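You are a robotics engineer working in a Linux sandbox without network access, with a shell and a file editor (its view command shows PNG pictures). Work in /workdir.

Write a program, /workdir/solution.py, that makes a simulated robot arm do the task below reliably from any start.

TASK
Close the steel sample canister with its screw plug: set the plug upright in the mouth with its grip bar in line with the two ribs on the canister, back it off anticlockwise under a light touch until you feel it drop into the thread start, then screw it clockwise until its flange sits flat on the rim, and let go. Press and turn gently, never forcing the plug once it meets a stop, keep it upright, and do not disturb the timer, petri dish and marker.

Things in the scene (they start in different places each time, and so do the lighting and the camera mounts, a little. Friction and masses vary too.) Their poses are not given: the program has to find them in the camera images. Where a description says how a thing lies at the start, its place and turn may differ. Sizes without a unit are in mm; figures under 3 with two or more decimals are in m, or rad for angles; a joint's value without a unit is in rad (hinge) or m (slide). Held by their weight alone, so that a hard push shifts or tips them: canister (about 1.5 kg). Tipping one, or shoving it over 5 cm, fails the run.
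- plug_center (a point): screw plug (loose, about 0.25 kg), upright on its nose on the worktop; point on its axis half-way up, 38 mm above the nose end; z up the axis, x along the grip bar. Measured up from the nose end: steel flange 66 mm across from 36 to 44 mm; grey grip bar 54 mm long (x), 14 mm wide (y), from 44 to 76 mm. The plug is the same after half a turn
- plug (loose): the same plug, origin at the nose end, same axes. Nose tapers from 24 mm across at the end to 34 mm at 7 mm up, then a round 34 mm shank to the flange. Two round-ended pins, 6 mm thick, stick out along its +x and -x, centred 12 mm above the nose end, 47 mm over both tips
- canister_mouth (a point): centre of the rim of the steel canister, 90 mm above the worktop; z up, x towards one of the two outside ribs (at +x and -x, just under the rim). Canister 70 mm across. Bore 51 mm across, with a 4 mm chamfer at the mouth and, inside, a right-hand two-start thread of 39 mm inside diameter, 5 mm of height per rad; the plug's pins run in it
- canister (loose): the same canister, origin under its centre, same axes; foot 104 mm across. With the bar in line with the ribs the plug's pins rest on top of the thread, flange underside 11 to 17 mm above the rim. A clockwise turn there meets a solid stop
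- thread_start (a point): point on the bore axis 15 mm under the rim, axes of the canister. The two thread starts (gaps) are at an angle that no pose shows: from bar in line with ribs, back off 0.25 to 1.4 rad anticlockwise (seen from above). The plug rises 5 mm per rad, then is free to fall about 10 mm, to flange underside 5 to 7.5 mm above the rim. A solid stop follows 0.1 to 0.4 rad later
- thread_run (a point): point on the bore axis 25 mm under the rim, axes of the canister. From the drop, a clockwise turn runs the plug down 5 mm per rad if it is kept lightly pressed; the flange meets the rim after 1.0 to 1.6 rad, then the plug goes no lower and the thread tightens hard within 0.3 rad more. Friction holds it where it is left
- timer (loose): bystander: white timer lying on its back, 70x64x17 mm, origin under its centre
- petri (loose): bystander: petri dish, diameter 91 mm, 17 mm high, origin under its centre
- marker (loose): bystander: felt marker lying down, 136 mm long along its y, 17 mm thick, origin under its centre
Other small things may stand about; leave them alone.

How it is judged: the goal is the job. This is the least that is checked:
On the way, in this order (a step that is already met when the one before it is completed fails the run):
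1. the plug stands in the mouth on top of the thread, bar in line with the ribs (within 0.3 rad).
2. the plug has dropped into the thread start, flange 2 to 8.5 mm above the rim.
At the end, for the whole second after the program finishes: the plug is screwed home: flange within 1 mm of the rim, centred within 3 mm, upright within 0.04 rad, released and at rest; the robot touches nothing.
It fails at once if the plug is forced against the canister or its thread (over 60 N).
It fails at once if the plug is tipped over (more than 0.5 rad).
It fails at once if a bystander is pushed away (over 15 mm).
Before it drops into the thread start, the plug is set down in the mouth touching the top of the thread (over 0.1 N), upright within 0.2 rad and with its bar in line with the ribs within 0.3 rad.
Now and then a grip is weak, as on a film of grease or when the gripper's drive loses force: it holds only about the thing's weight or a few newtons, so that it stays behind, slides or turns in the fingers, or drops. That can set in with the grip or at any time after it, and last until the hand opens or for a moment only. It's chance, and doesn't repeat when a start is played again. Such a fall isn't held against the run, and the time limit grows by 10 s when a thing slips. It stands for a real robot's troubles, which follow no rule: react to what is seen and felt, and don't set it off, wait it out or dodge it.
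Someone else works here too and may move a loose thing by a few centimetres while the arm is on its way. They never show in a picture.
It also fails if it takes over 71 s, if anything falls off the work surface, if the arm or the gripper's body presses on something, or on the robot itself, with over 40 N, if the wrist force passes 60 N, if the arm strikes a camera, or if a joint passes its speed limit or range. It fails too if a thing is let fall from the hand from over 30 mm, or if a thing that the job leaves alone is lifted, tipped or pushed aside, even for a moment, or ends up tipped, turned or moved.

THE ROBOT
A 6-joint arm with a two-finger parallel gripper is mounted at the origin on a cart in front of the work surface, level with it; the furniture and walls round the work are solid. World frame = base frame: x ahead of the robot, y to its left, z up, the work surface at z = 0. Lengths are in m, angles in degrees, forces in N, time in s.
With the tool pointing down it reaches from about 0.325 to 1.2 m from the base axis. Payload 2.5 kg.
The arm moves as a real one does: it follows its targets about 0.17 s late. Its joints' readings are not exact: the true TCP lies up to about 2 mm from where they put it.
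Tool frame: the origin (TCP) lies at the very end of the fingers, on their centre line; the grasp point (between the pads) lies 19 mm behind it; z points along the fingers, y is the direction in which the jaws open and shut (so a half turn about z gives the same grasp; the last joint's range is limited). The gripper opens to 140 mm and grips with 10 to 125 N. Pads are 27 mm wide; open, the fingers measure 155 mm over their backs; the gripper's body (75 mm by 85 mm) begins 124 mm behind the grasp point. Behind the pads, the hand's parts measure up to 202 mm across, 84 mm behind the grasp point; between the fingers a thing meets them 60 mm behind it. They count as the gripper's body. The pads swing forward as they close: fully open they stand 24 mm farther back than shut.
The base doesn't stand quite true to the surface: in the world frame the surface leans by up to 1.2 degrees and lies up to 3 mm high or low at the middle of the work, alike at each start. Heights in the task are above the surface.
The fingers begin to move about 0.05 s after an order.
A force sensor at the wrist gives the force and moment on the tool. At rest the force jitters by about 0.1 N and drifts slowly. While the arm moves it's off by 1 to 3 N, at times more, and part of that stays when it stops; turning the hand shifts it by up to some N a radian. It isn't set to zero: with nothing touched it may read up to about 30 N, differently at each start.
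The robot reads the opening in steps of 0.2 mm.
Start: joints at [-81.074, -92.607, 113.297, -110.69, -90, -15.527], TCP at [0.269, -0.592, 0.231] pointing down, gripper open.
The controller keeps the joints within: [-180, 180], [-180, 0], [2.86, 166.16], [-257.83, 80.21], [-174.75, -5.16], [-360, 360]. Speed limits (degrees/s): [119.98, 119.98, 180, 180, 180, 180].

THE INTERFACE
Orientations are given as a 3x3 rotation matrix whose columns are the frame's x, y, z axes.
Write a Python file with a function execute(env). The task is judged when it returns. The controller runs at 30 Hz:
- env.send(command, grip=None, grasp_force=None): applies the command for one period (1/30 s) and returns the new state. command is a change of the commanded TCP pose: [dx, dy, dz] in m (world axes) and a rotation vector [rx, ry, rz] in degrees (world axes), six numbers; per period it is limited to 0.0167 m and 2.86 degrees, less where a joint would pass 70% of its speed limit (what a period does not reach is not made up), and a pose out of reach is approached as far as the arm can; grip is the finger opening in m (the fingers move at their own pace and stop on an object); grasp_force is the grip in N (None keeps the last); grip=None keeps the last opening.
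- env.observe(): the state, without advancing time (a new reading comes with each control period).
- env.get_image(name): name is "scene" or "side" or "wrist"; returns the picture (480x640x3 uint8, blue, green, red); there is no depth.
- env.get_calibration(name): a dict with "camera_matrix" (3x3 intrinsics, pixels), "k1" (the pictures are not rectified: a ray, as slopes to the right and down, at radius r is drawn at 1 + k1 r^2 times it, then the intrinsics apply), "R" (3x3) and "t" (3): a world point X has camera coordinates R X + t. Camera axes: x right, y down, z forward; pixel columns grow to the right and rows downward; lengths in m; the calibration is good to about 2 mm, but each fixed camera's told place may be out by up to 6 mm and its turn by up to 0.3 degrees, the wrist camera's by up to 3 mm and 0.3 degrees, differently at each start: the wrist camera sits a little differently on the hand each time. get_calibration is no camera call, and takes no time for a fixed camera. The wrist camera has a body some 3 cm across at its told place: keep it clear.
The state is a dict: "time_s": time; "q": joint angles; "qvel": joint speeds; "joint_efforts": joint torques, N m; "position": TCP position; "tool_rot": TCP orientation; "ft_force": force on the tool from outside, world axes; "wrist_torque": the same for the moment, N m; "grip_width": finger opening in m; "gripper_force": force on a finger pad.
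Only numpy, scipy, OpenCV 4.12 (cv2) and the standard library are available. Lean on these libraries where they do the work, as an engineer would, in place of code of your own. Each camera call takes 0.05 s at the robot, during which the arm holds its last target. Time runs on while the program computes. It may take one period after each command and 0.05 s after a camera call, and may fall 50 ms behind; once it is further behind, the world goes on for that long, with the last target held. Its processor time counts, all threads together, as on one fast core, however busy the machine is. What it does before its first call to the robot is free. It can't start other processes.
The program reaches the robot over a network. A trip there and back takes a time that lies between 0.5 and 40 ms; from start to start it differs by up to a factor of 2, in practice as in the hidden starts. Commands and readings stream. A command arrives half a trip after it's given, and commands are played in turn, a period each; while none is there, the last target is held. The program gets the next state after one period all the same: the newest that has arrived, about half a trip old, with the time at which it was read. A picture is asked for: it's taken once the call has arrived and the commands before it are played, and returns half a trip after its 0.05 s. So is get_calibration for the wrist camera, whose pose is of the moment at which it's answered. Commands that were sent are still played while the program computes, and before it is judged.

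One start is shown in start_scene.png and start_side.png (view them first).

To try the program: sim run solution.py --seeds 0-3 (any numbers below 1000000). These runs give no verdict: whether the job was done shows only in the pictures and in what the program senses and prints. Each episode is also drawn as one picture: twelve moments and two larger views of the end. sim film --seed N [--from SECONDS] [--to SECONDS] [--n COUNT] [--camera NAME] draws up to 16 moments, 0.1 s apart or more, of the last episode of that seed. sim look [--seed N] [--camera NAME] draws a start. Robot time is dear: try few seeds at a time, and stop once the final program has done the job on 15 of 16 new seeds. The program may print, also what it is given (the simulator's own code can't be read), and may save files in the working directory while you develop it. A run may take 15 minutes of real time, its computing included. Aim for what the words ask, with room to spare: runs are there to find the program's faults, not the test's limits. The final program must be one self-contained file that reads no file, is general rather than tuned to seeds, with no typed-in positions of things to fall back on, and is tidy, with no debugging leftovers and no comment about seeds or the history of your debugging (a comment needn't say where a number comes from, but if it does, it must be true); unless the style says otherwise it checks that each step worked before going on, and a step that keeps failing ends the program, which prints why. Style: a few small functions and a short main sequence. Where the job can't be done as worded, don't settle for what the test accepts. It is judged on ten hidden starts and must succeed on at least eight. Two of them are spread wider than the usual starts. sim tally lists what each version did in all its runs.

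View /workdir/start_scene.png

View /workdir/start_side.png

```bash
cd /workdir; ls -la; sim --help; nproc; python3 -c "import cv2,scipy,numpy;print(cv2.__version__,scipy.__version__,numpy.__version__)"
```

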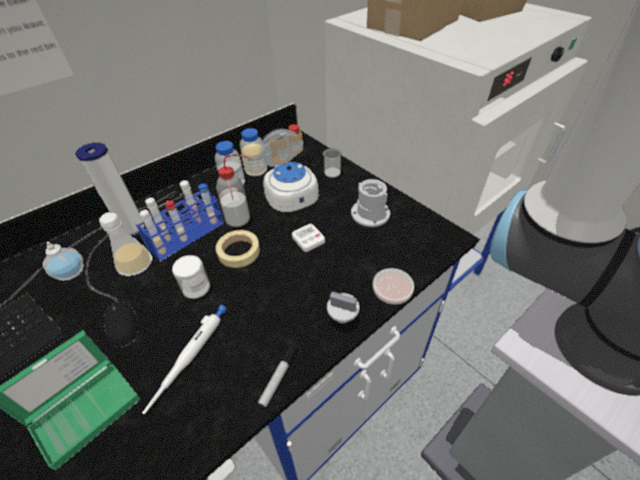

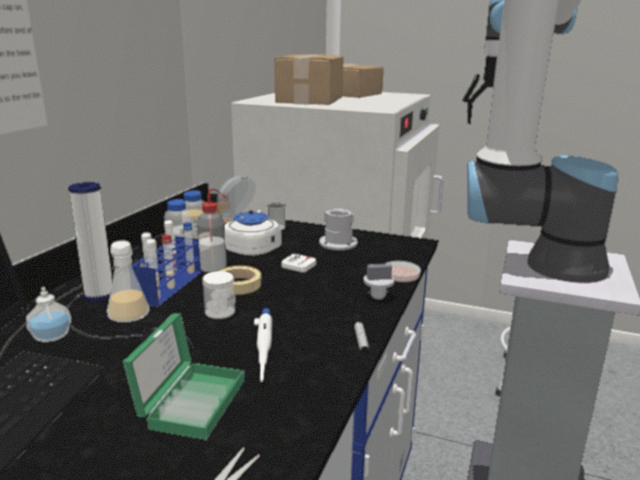

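```text
total 1032
drwxr-xr-x  3 agent agent   4096 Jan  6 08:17 .
drwxr-xr-x 23 root  root    4096 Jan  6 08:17 ..
drwxr-xr-x  2 agent agent   4096 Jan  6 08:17 pics
-rw-r--r--  1 agent agent 553091 Jan  1  1970 start_scene.png
-rw-r--r--  1 agent agent 483591 Jan  1  1970 start_side.png
usage: sim [-h] {run,look,film,tally} ...

positional arguments:
  {run,look,film,tally}

options:
  -h, --help            show this help message and exit
4
4.12.0 1.16.1 2.3.5
```

```bash
cd /workdir; ls pics; for c in run look film tally; do sim $c --help; done; for s in 0 1 2 3 4 5; do sim look --seed $s; done; sim look --seed 0 --camera wrist; ls pics
```

```text
usage: sim run [-h] [--seeds SEEDS] [--film] program

positional arguments:
  program

options:
  -h, --help     show this help message and exit
  --seeds SEEDS
  --film
usage: sim look [-h] [--seed SEED] [--camera CAMERA]

options:
  -h, --help       show this help message and exit
  --seed SEED
  --camera CAMERA
usage: sim film [-h] [--seed SEED] [--from START] [--to STOP] [--n N]
                [--camera CAMERA]

options:
  -h, --help       show this help message and exit
  --seed SEED
  --from START
  --to STOP
  --n N
  --camera CAMERA
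usage: sim tally [-h] [program]

positional arguments:
  program

options:
  -h, --help  show this help message and exit
picture: /workdir/pics/look_1.png
picture: /workdir/pics/look_2.png
picture: /workdir/pics/look_3.png
picture: /workdir/pics/look_4.png
picture: /workdir/pics/look_5.png
picture: /workdir/pics/look_6.png
picture: /workdir/pics/look_7.png
look_1.png
look_2.png
look_3.png
look_4.png
look_5.png
look_6.png
look_7.png
```

```bash
cd /workdir; python3 -c "
import cv2,numpy as np
I=[cv2.imread(f'pics/look_{i}.png') for i in range(1,8)]
print([i.shape for i in I])
I=[cv2.resize(i,(640,480)) for i in I]
cv2.imwrite('m.png',np.vstack([np.hstack(I[:3]),np.hstack(I[3:6])]))"
```

View /workdir/m.png

View /workdir/pics/look_7.png

```text
[(480, 640, 3), (480, 640, 3), (480, 640, 3), (480, 640, 3), (480, 640, 3), (480, 640, 3), (480, 640, 3)]
```

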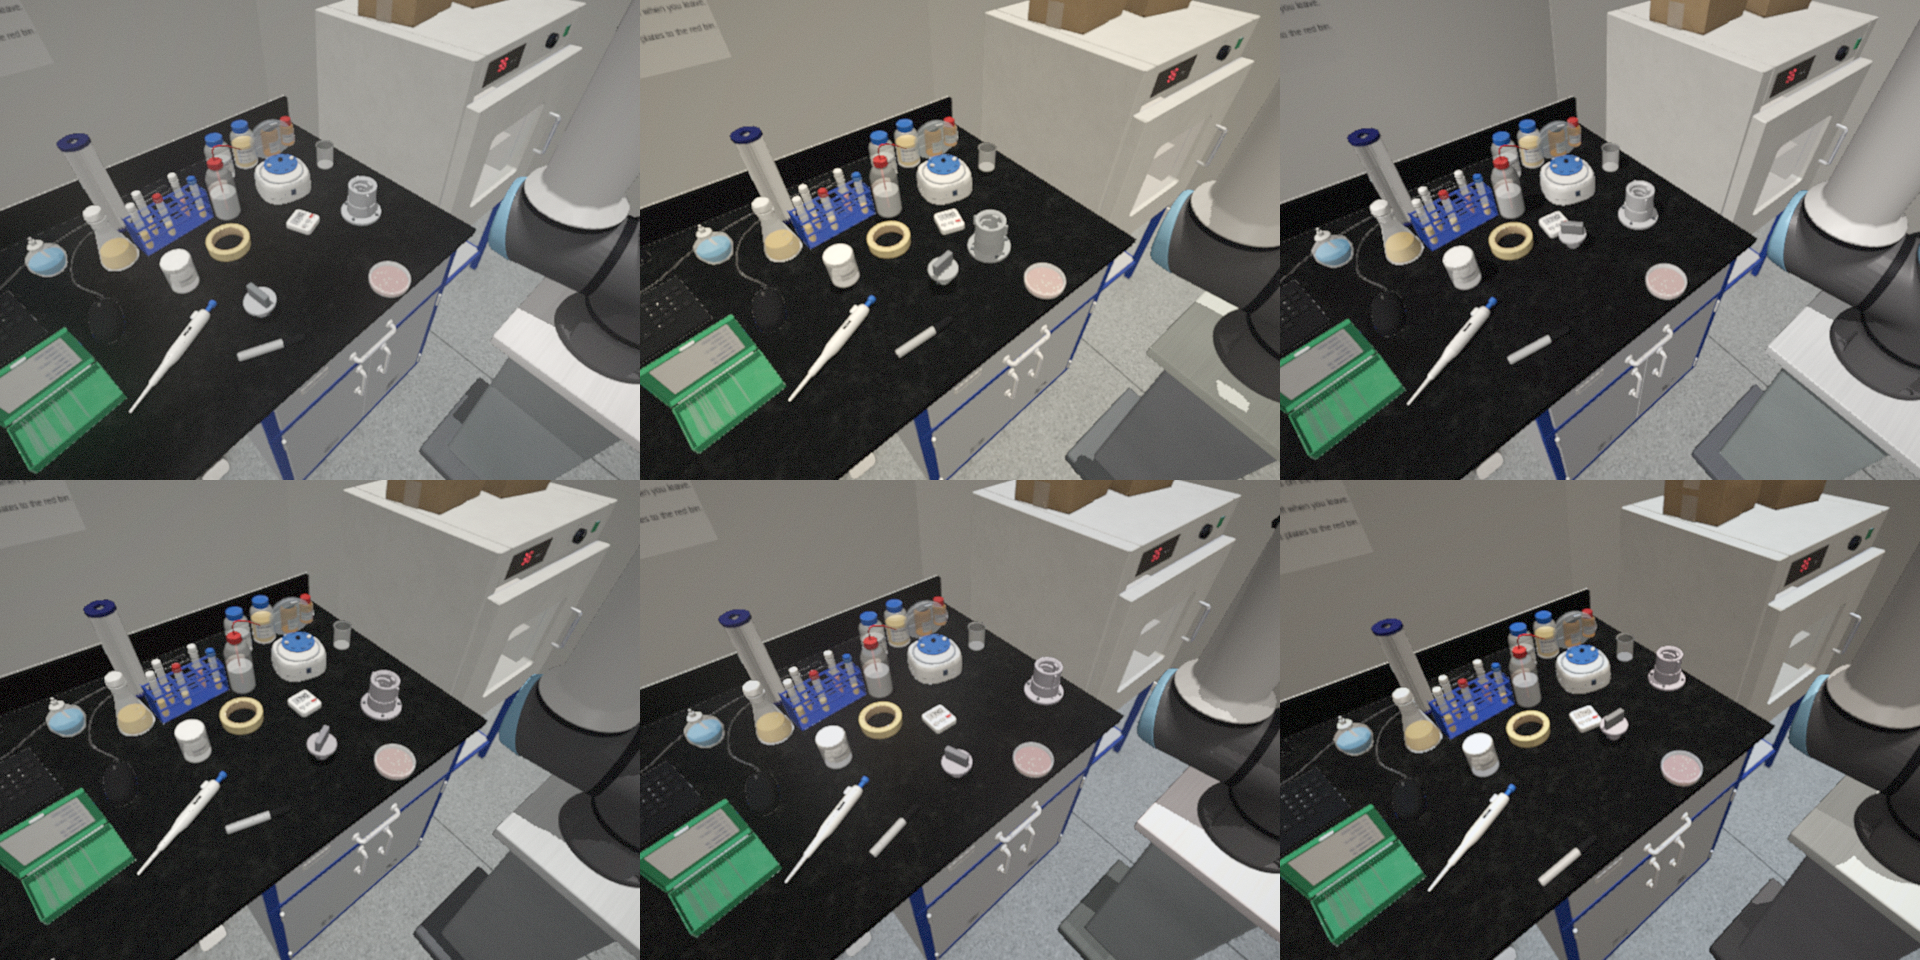

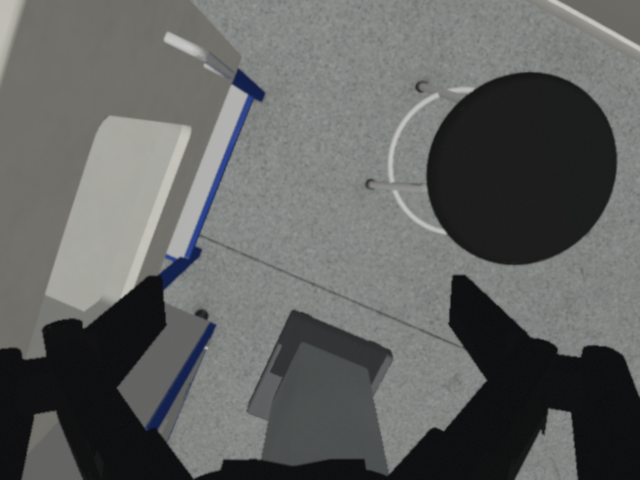

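```bash
cd /workdir; mkdir -p d; cat > probe0.py <<'E'
import pickle,time,numpy as np,glob
def execute(env):
    D={'s':env.observe()}
    for n in ('scene','side','wrist'):
        D[n]=(env.get_image(n),env.get_calibration(n))
    k=len(glob.glob('/workdir/d/p0_*'))
    pickle.dump(D,open('/workdir/d/p0_%d.pkl'%k,'wb'))
    if k==0:
        np.set_printoptions(precision=4,suppress=True)
        print(D['s'])
        for n in ('scene','side','wrist'):
            c=D[n][1];print(n,c,-np.array(c['R']).T@c['t'])
E
sim run probe0.py --seeds 0-0; ls d
```

```text
seed 0: ran (1.61 s)
  peaks (forces smoothed over 0.04 s; joint_speed as a share of its limit): {'wrist_N': 0.03, 'joint_speed': 0.0}
  printed:
    {'time_s': 0.0, 'q': array([ -81.0747,  -92.6078,  113.2989, -110.6893,  -90.0003,  -15.5303]), 'qvel': array([ 0.0336, -0.032 , -0.0789, -0.0565, -0.1078, -0.0043]), 'joint_efforts': array([  0.2007, -39.1793, -44.9022,  -4.309 ,   0.02  ,   0.0085]), 'position': array([ 0.2691, -0.5917,  0.2312]), 'tool_rot': array([[ 0.414 , -0.9103, -0.    ],
           [-0.9103, -0.414 ,  0.    ],
           [-0.    , -0.    , -1.    ]]), 'ft_force': array([  3.8982,   7.5762, -12.6955]), 'wrist_torque': array([ 0.2413, -0.0143,  0.0664]), 'gripper_force': 0.0, 'grip_width': 0.13991900000000002}
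    scene {'camera_matrix': array([[382.7283,   0.    , 324.3088],
           [  0.    , 382.7283, 240.8274],
           [  0.    ,   0.    ,   1.    ]]), 'k1': 0.024619100923872775, 'R': array([[-0.6787, -0.7343, -0.0153],
           [-0.5362,  0.5095, -0.673 ],
           [ 0.5019, -0.4486, -0.7395]]), 't': array([0.5454, 0.1837, 0.759 ])} [0.0877 0.6473 0.6932]
    side {'camera_matrix': array([[563.4979,   0.    , 322.61  ],
           [  0.    , 563.4979, 244.2287],
           [  0.    ,   0.    ,   1.    ]]), 'k1': 0.003852823924234863, 'R': array([[-0.9485, -0.3168, -0.0016],
           [-0.1151,  0.3495, -0.9299],
           [ 0.2951, -0.8818, -0.3679]]), 't': array([0.5796, 0.0359, 1.4552])} [0.1244 1.4542 0.5698]
    wrist {'camera_matrix': array([[433.6616,   0.    , 319.2397],
           [  0.    , 433.6616, 238.1562],
           [  0.    ,   0.    ,   1.    ]]), 'k1': -0.049264597738767936, 'R': array([[-0.9102, -0.4142, -0.0005],
           [-0.4033,  0.8861,  0.2285],
           [-0.0942,  0.2082, -0.9735]]), 't': array([-0.0075,  0.6032,  0.6087])} [ 0.2938 -0.6643  0.4548]
1 run
p0_0.pkl
```

```bash
cd /workdir; cat > ortho.py <<'E'
import pickle,numpy as np,cv2
def proj(c,X):
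    P=X@c['R'].T+c['t'];s=P[...,:2]/P[...,2:];s=s*(1+c['k1']*(s**2).sum(-1,keepdims=True));K=c['camera_matrix']
    return s*K[0,0]+K[:2,2]
if __name__=='__main__':
    D=pickle.load(open('d/p0_0.pkl','rb'))
    im,c=D['scene']
    xs=np.arange(1.1,0.2,-.001);ys=np.arange(.5,-.8,-.001)
    X=np.stack([*np.meshgrid(xs,ys,indexing='ij'),np.zeros((len(xs),len(ys)))],-1)
    uv=proj(c,X).astype('f4');o=cv2.remap(im,uv[...,0],uv[...,1],cv2.INTER_CUBIC)
    for i in range(0,len(xs),100):cv2.line(o,(0,i),(1300,i),(0,255,255),1);cv2.putText(o,'%.1f'%xs[i],(2,i+14),0,.5,(0,255,0))
    for i in range(0,len(ys),100):cv2.line(o,(i,0),(i,1300),(0,255,255),1);cv2.putText(o,'%.1f'%ys[i],(i+2,30),0,.5,(0,255,0))
    cv2.imwrite('m.png',o)
E
python3 ortho.py
```

View /workdir/m.png

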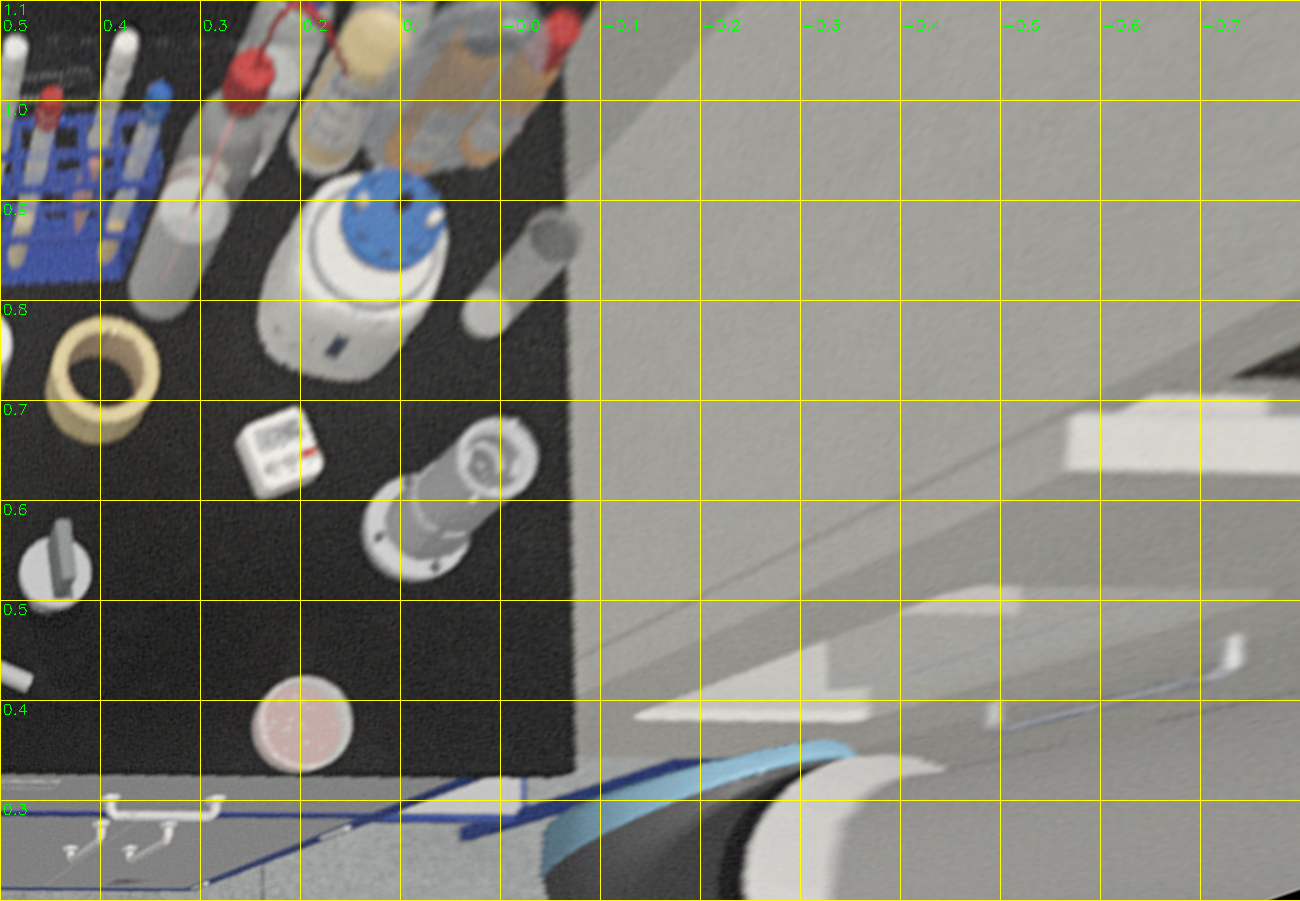

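```bash
cd /workdir; python3 -c "
import pickle,cv2,numpy as np
D=pickle.load(open('d/p0_0.pkl','rb'))
cv2.imwrite('m.png',np.hstack([cv2.resize(D[n][0][:320,200:],None,fx=2,fy=2,interpolation=cv2.INTER_CUBIC) for n in ('scene','side')]))"
```

View /workdir/m.png

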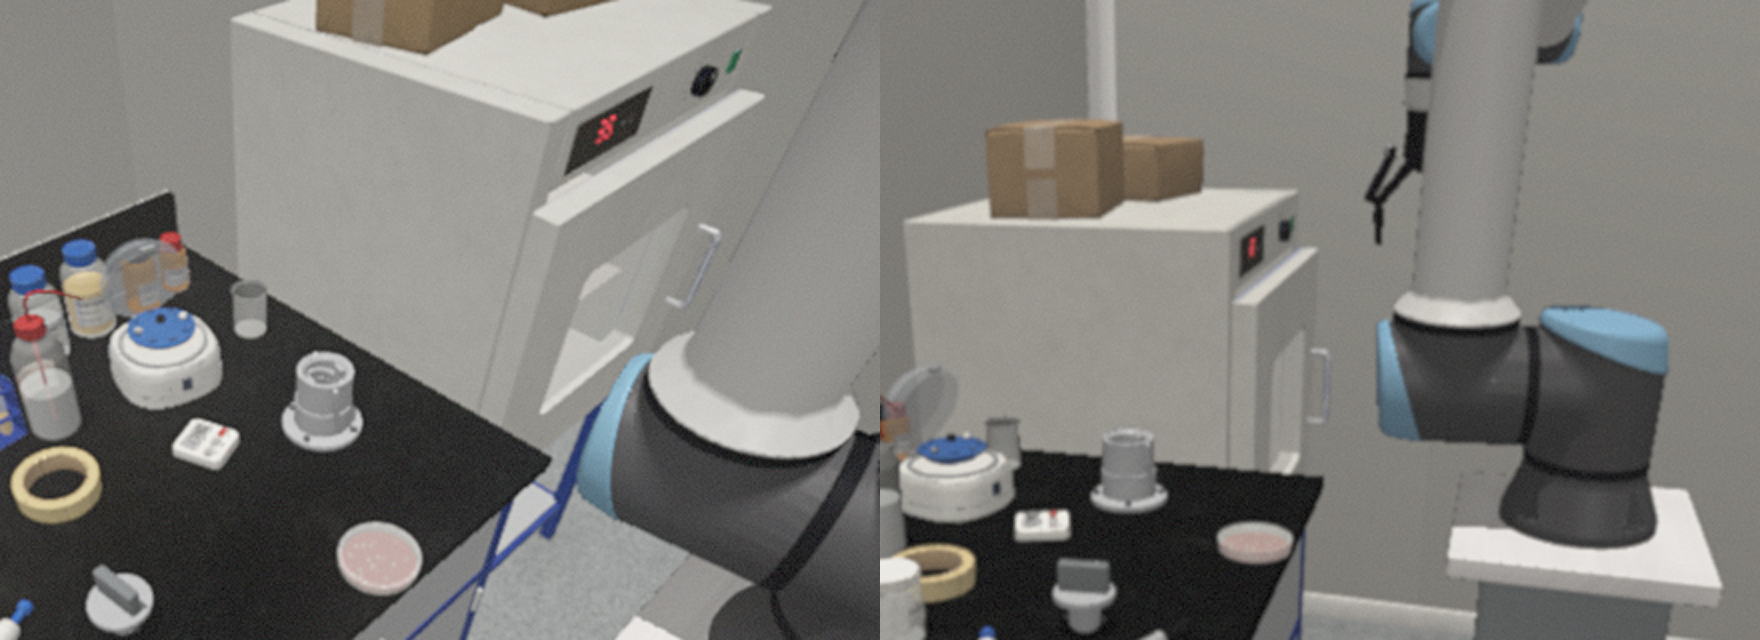

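```bash
cd /workdir; cat > tri.py <<'E'
import pickle,numpy as np
D=pickle.load(open('d/p0_0.pkl','rb'))
def ray(c,u):
    K=c['camera_matrix'];s=(np.array(u)-K[:2,2])/K[0,0];d=c['R'].T@np.r_[s,1];return -c['R'].T@c['t'],d/np.linalg.norm(d)
def tri(a,b):
    A=0;B=0
    for n,u in(('scene',(a[0]/2+200,a[1]/2)),('side',((b[0]-880)/2+200,b[1]/2))):
        o,d=ray(D[n][1],u);M=np.eye(3)-np.outer(d,d);A=A+M;B=B+M@o
    return np.linalg.solve(A,B).round(3)
for n,a,b in[('top near front',(552,122),(1230,230)),('top far front',(770,8),(1297,190)),('top near back',(232,20),(907,222)),('door near',(555,222),(1255,305)),('door far',(765,95),(1318,250)),('handle',(718,232),(1328,352)),('box',(428,52),(1098,216))]:print(n,tri(a,b))
E
python3 tri.py
```

```text
top near front [ 0.522 -0.231  0.307]
top far front [ 0.537 -0.879  0.291]
top near back [ 1.061 -0.212  0.302]
door near [ 0.479 -0.227  0.197]
door far [ 0.487 -0.874  0.174]
handle [ 0.436 -0.77  -0.011]
box [ 0.759 -0.3    0.31 ]
```

```bash
cd /workdir; cat > probe1.py <<'E'
import pickle,numpy as np
from scipy.spatial.transform import Rotation as Rot
def Rz(y): return Rot.from_euler('z',y).as_matrix()@np.diag([1,-1,-1.])
def execute(env):
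    s=env.observe();P=[s['position'].copy(),s['tool_rot'].copy()];L=[];V=[]
    def go(p,y,T,grip=None,w=10):
        d=np.array(p)-P[0];r=Rot.from_matrix(Rz(y)@P[1].T).as_rotvec(degrees=True);n=int(T*30)
        u=np.linspace(0,1,n+1);u=u*u*(3-2*u)
        for k in np.diff(u):L.append(env.send(np.r_[d*k,r*k],grip))
        for k in range(w):L.append(env.send(np.zeros(6)))
        P[:]=np.array(p,float),Rz(y)
        print(np.round((L[-1]['position']-p)*1e3,2),np.round(Rot.from_matrix(L[-1]['tool_rot']@P[1].T).as_rotvec(degrees=True),2),L[-1]['ft_force'].round(1),L[-1]['wrist_torque'].round(3),round(L[-1]['time_s'],2))
    def pic():V.append((env.get_image('wrist'),env.get_calibration('wrist'),env.observe()))
    go([.35,-.15,.33],-.4,1.7,w=0)
    go([.52,.27,.33],0,1.7,w=14);pic()
    go([.48,.458,.13],0,1.2,.05,w=14);pic()
    go([.5,.458,.095],0,.5,w=14);pic()
    go([.5,.458,.13],1.5,1.2,w=14);pic()
    go([.5,.458,.2],0,1.2,w=0)
    go([.54,.083,.16],0,1.5,w=14);pic()
    go([.572,.083,.12],0,.6,w=14);pic()
    go([.572,.05,.16],1.57,1.2,w=14);pic()
    go([.60,.083,.16],3.1,1.2,w=14);pic()
    pickle.dump((V,L),open('/workdir/d/p1.pkl','wb'))
E
sim run probe1.py --seeds 0-0; python3 -c "
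import pickle,cv2,numpy as np
V,L=pickle.load(open('d/p1.pkl','rb'));I=[v[0] for v in V];I+=[I[0]*0]
cv2.imwrite('m.png',np.vstack([np.hstack(I[i:i+3]) for i in (0,3,6)]))"
```

View /workdir/m.png

```text
seed 0: ran (18.12 s)
  peaks (forces smoothed over 0.04 s; joint_speed as a share of its limit): {'wrist_N': 1.42, 'joint_speed': 0.5}
  printed:
    [ -3.16 -20.61  -4.36] [-0.02 -0.02 -1.99] [  2.4   8.4 -12.8] [ 0.332 -0.019  0.036] 1.68
    [-0.03 -0.13  0.02] [ 0.   -0.   -0.01] [  1.8   6.7 -12.8] [ 0.129 -0.015  0.004] 3.85
    [ 0.01 -0.14  0.06] [-0.01  0.    0.  ] [  1.9   6.8 -12.7] [ 0.126 -0.013  0.004] 5.66
    [-0.02 -0.03  0.09] [-0. -0. -0.] [  1.7   6.8 -12.6] [ 0.13  -0.007  0.01 ] 6.76
    [ 0.05 -0.03  0.02] [ 0.   -0.   -7.74] [  2.    4.1 -12.7] [ 0.097 -0.163 -0.049] 8.56
    [ 0.09  0.02 -6.1 ] [ 0.   -0.01  7.54] [  0.7   6.6 -12.8] [ 0.121 -0.015 -0.006] 9.89
    [0.   0.07 0.  ] [-0.    0.   -0.01] [  1.8   6.8 -12.6] [ 0.122 -0.025 -0.004] 11.86
    [-0.05 -0.03  0.08] [-0.  0. -0.] [  1.8   6.7 -12.7] [ 0.125 -0.025 -0.002] 13.06
    [0.04 0.01 0.04] [ 0.000e+00 -1.000e-02 -1.033e+01] [  1.9   4.2 -12.9] [ 0.096 -0.171 -0.039] 14.87
    [-0.   -0.03  0.01] [  0.     0.   -19.09] [  4.7   3.9 -12.7] [ 0.243 -0.231  0.015] 16.67
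seed 0 drawn, picture: /workdir/pics/film_2_0.png
1 run
```

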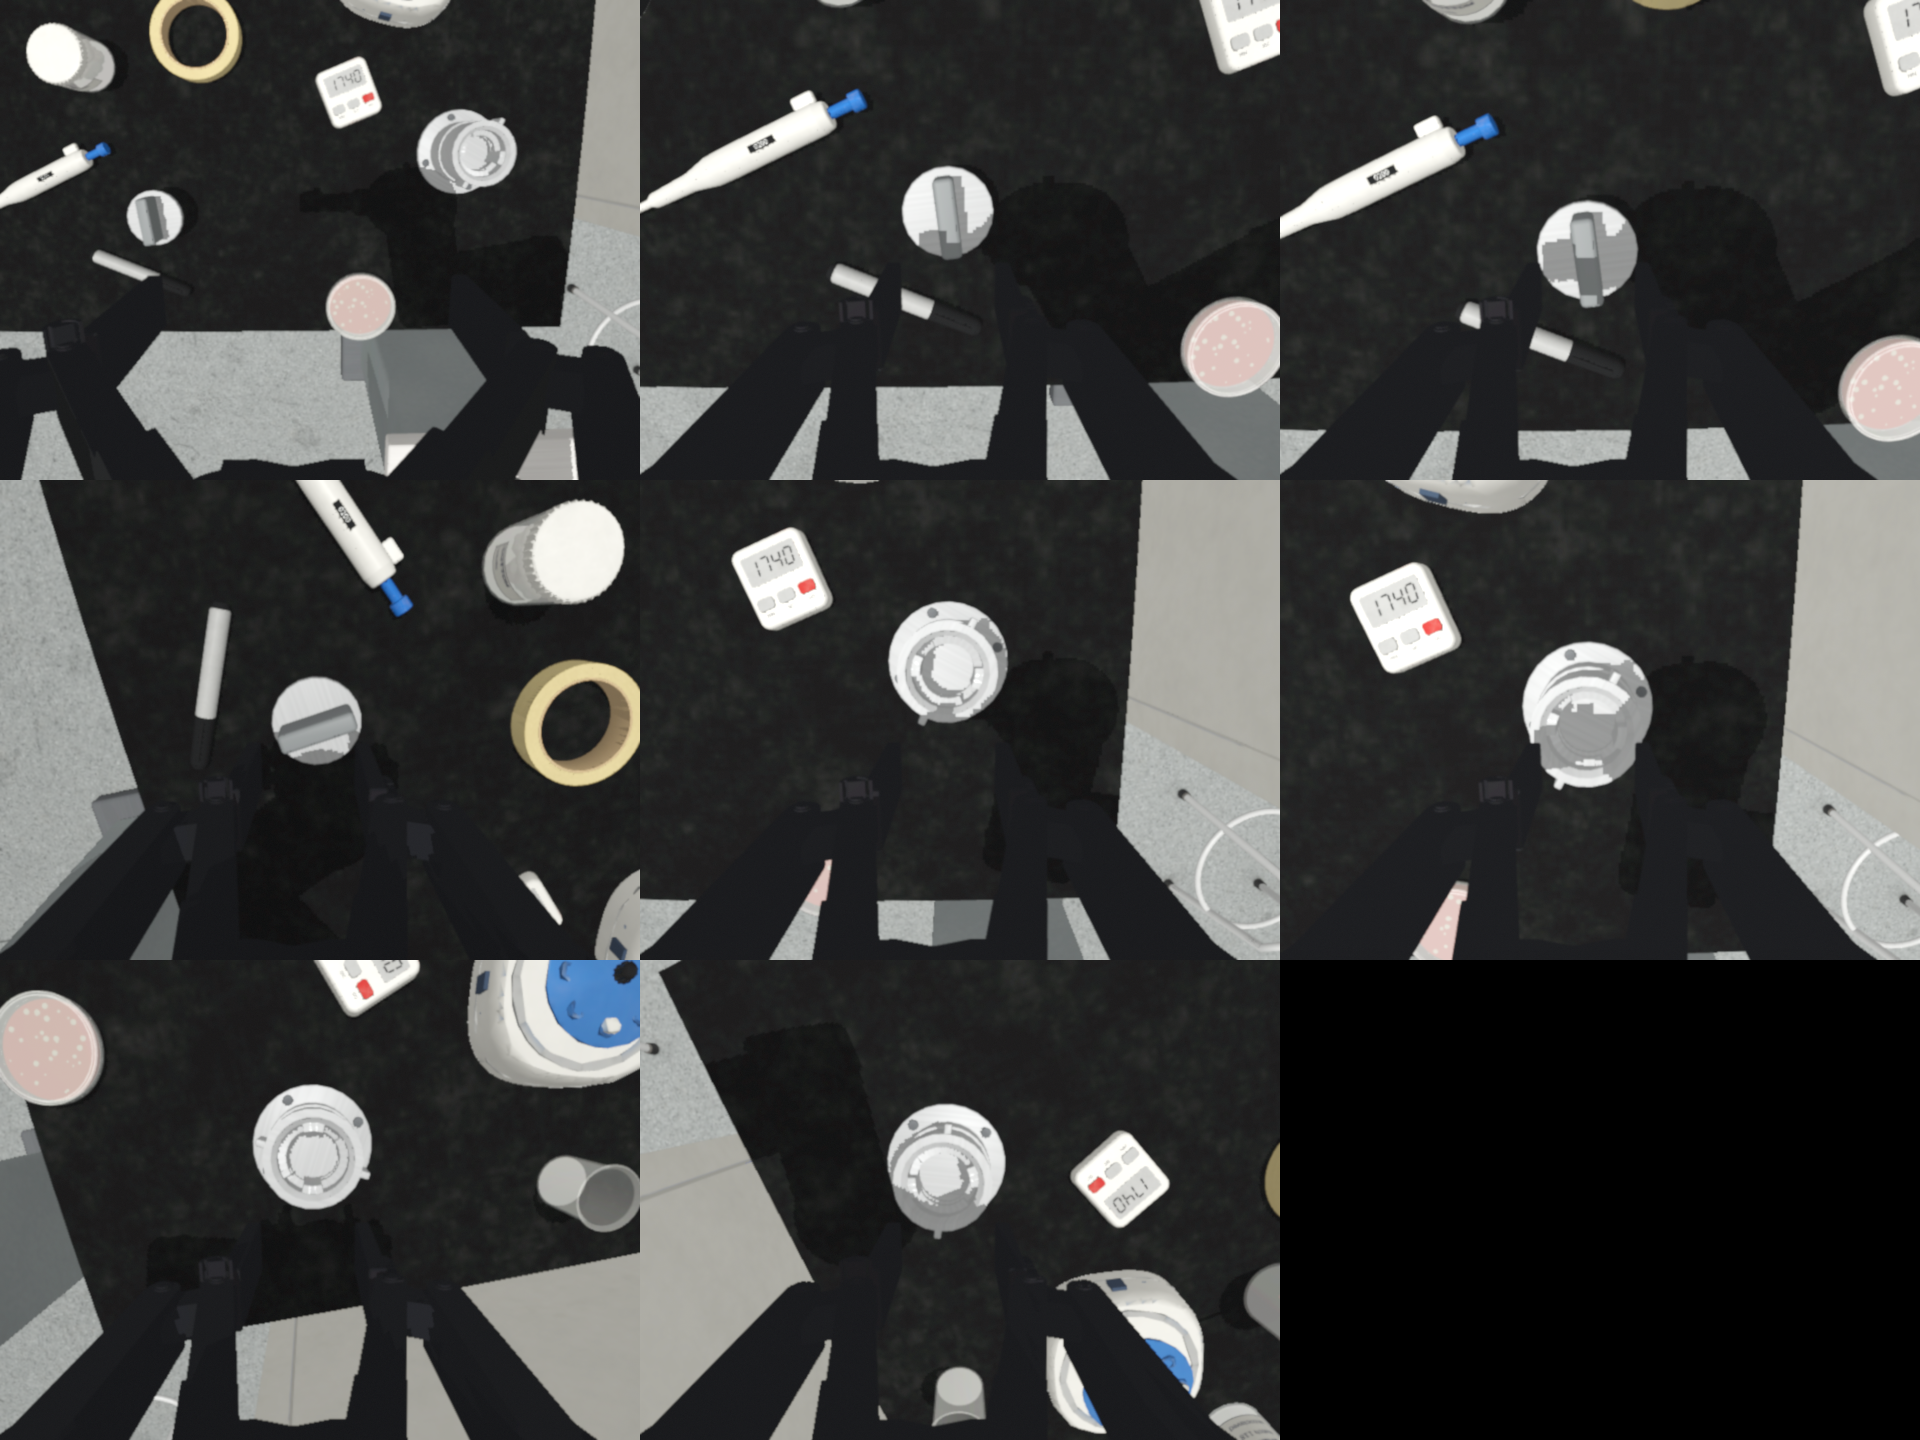

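```bash
cd /workdir; python3 -c "
import pickle,cv2,numpy as np
from ortho import proj
V,L=pickle.load(open('d/p1.pkl','rb'));I=[]
for i,p in [(0,[.572,.083,.05]),(4,[.572,.083,.05]),(5,[.572,.083,.05]),(6,[.572,.083,.05]),(7,[.572,.083,.05]),(0,[.5,.458,.05]),(1,[.5,.458,.05]),(2,[.5,.458,.05]),(3,[.5,.458,.05])]:
  u=proj(V[i][1],np.array(p));I.append(cv2.resize(cv2.getRectSubPix(V[i][0],(160,160),tuple(u)),None,fx=3.5,fy=3.5,interpolation=cv2.INTER_CUBIC))
cv2.imwrite('m.png',np.vstack([np.hstack(I[i:i+3]) for i in (0,3,6)]))
for v in V:
  c,s=v[1],v[2];print((s['tool_rot'].T@(-c['R'].T@c['t']-s['position'])).round(4))
"
```

View /workdir/m.png

```text
[ 0.0763  0.0076 -0.2236]
[ 0.0763  0.0075 -0.2236]
[ 0.0763  0.0076 -0.2236]
[ 0.0763  0.0075 -0.2236]
[ 0.0763  0.0075 -0.2236]
[ 0.0763  0.0075 -0.2236]
[ 0.0763  0.0075 -0.2236]
[ 0.0763  0.0075 -0.2236]
```

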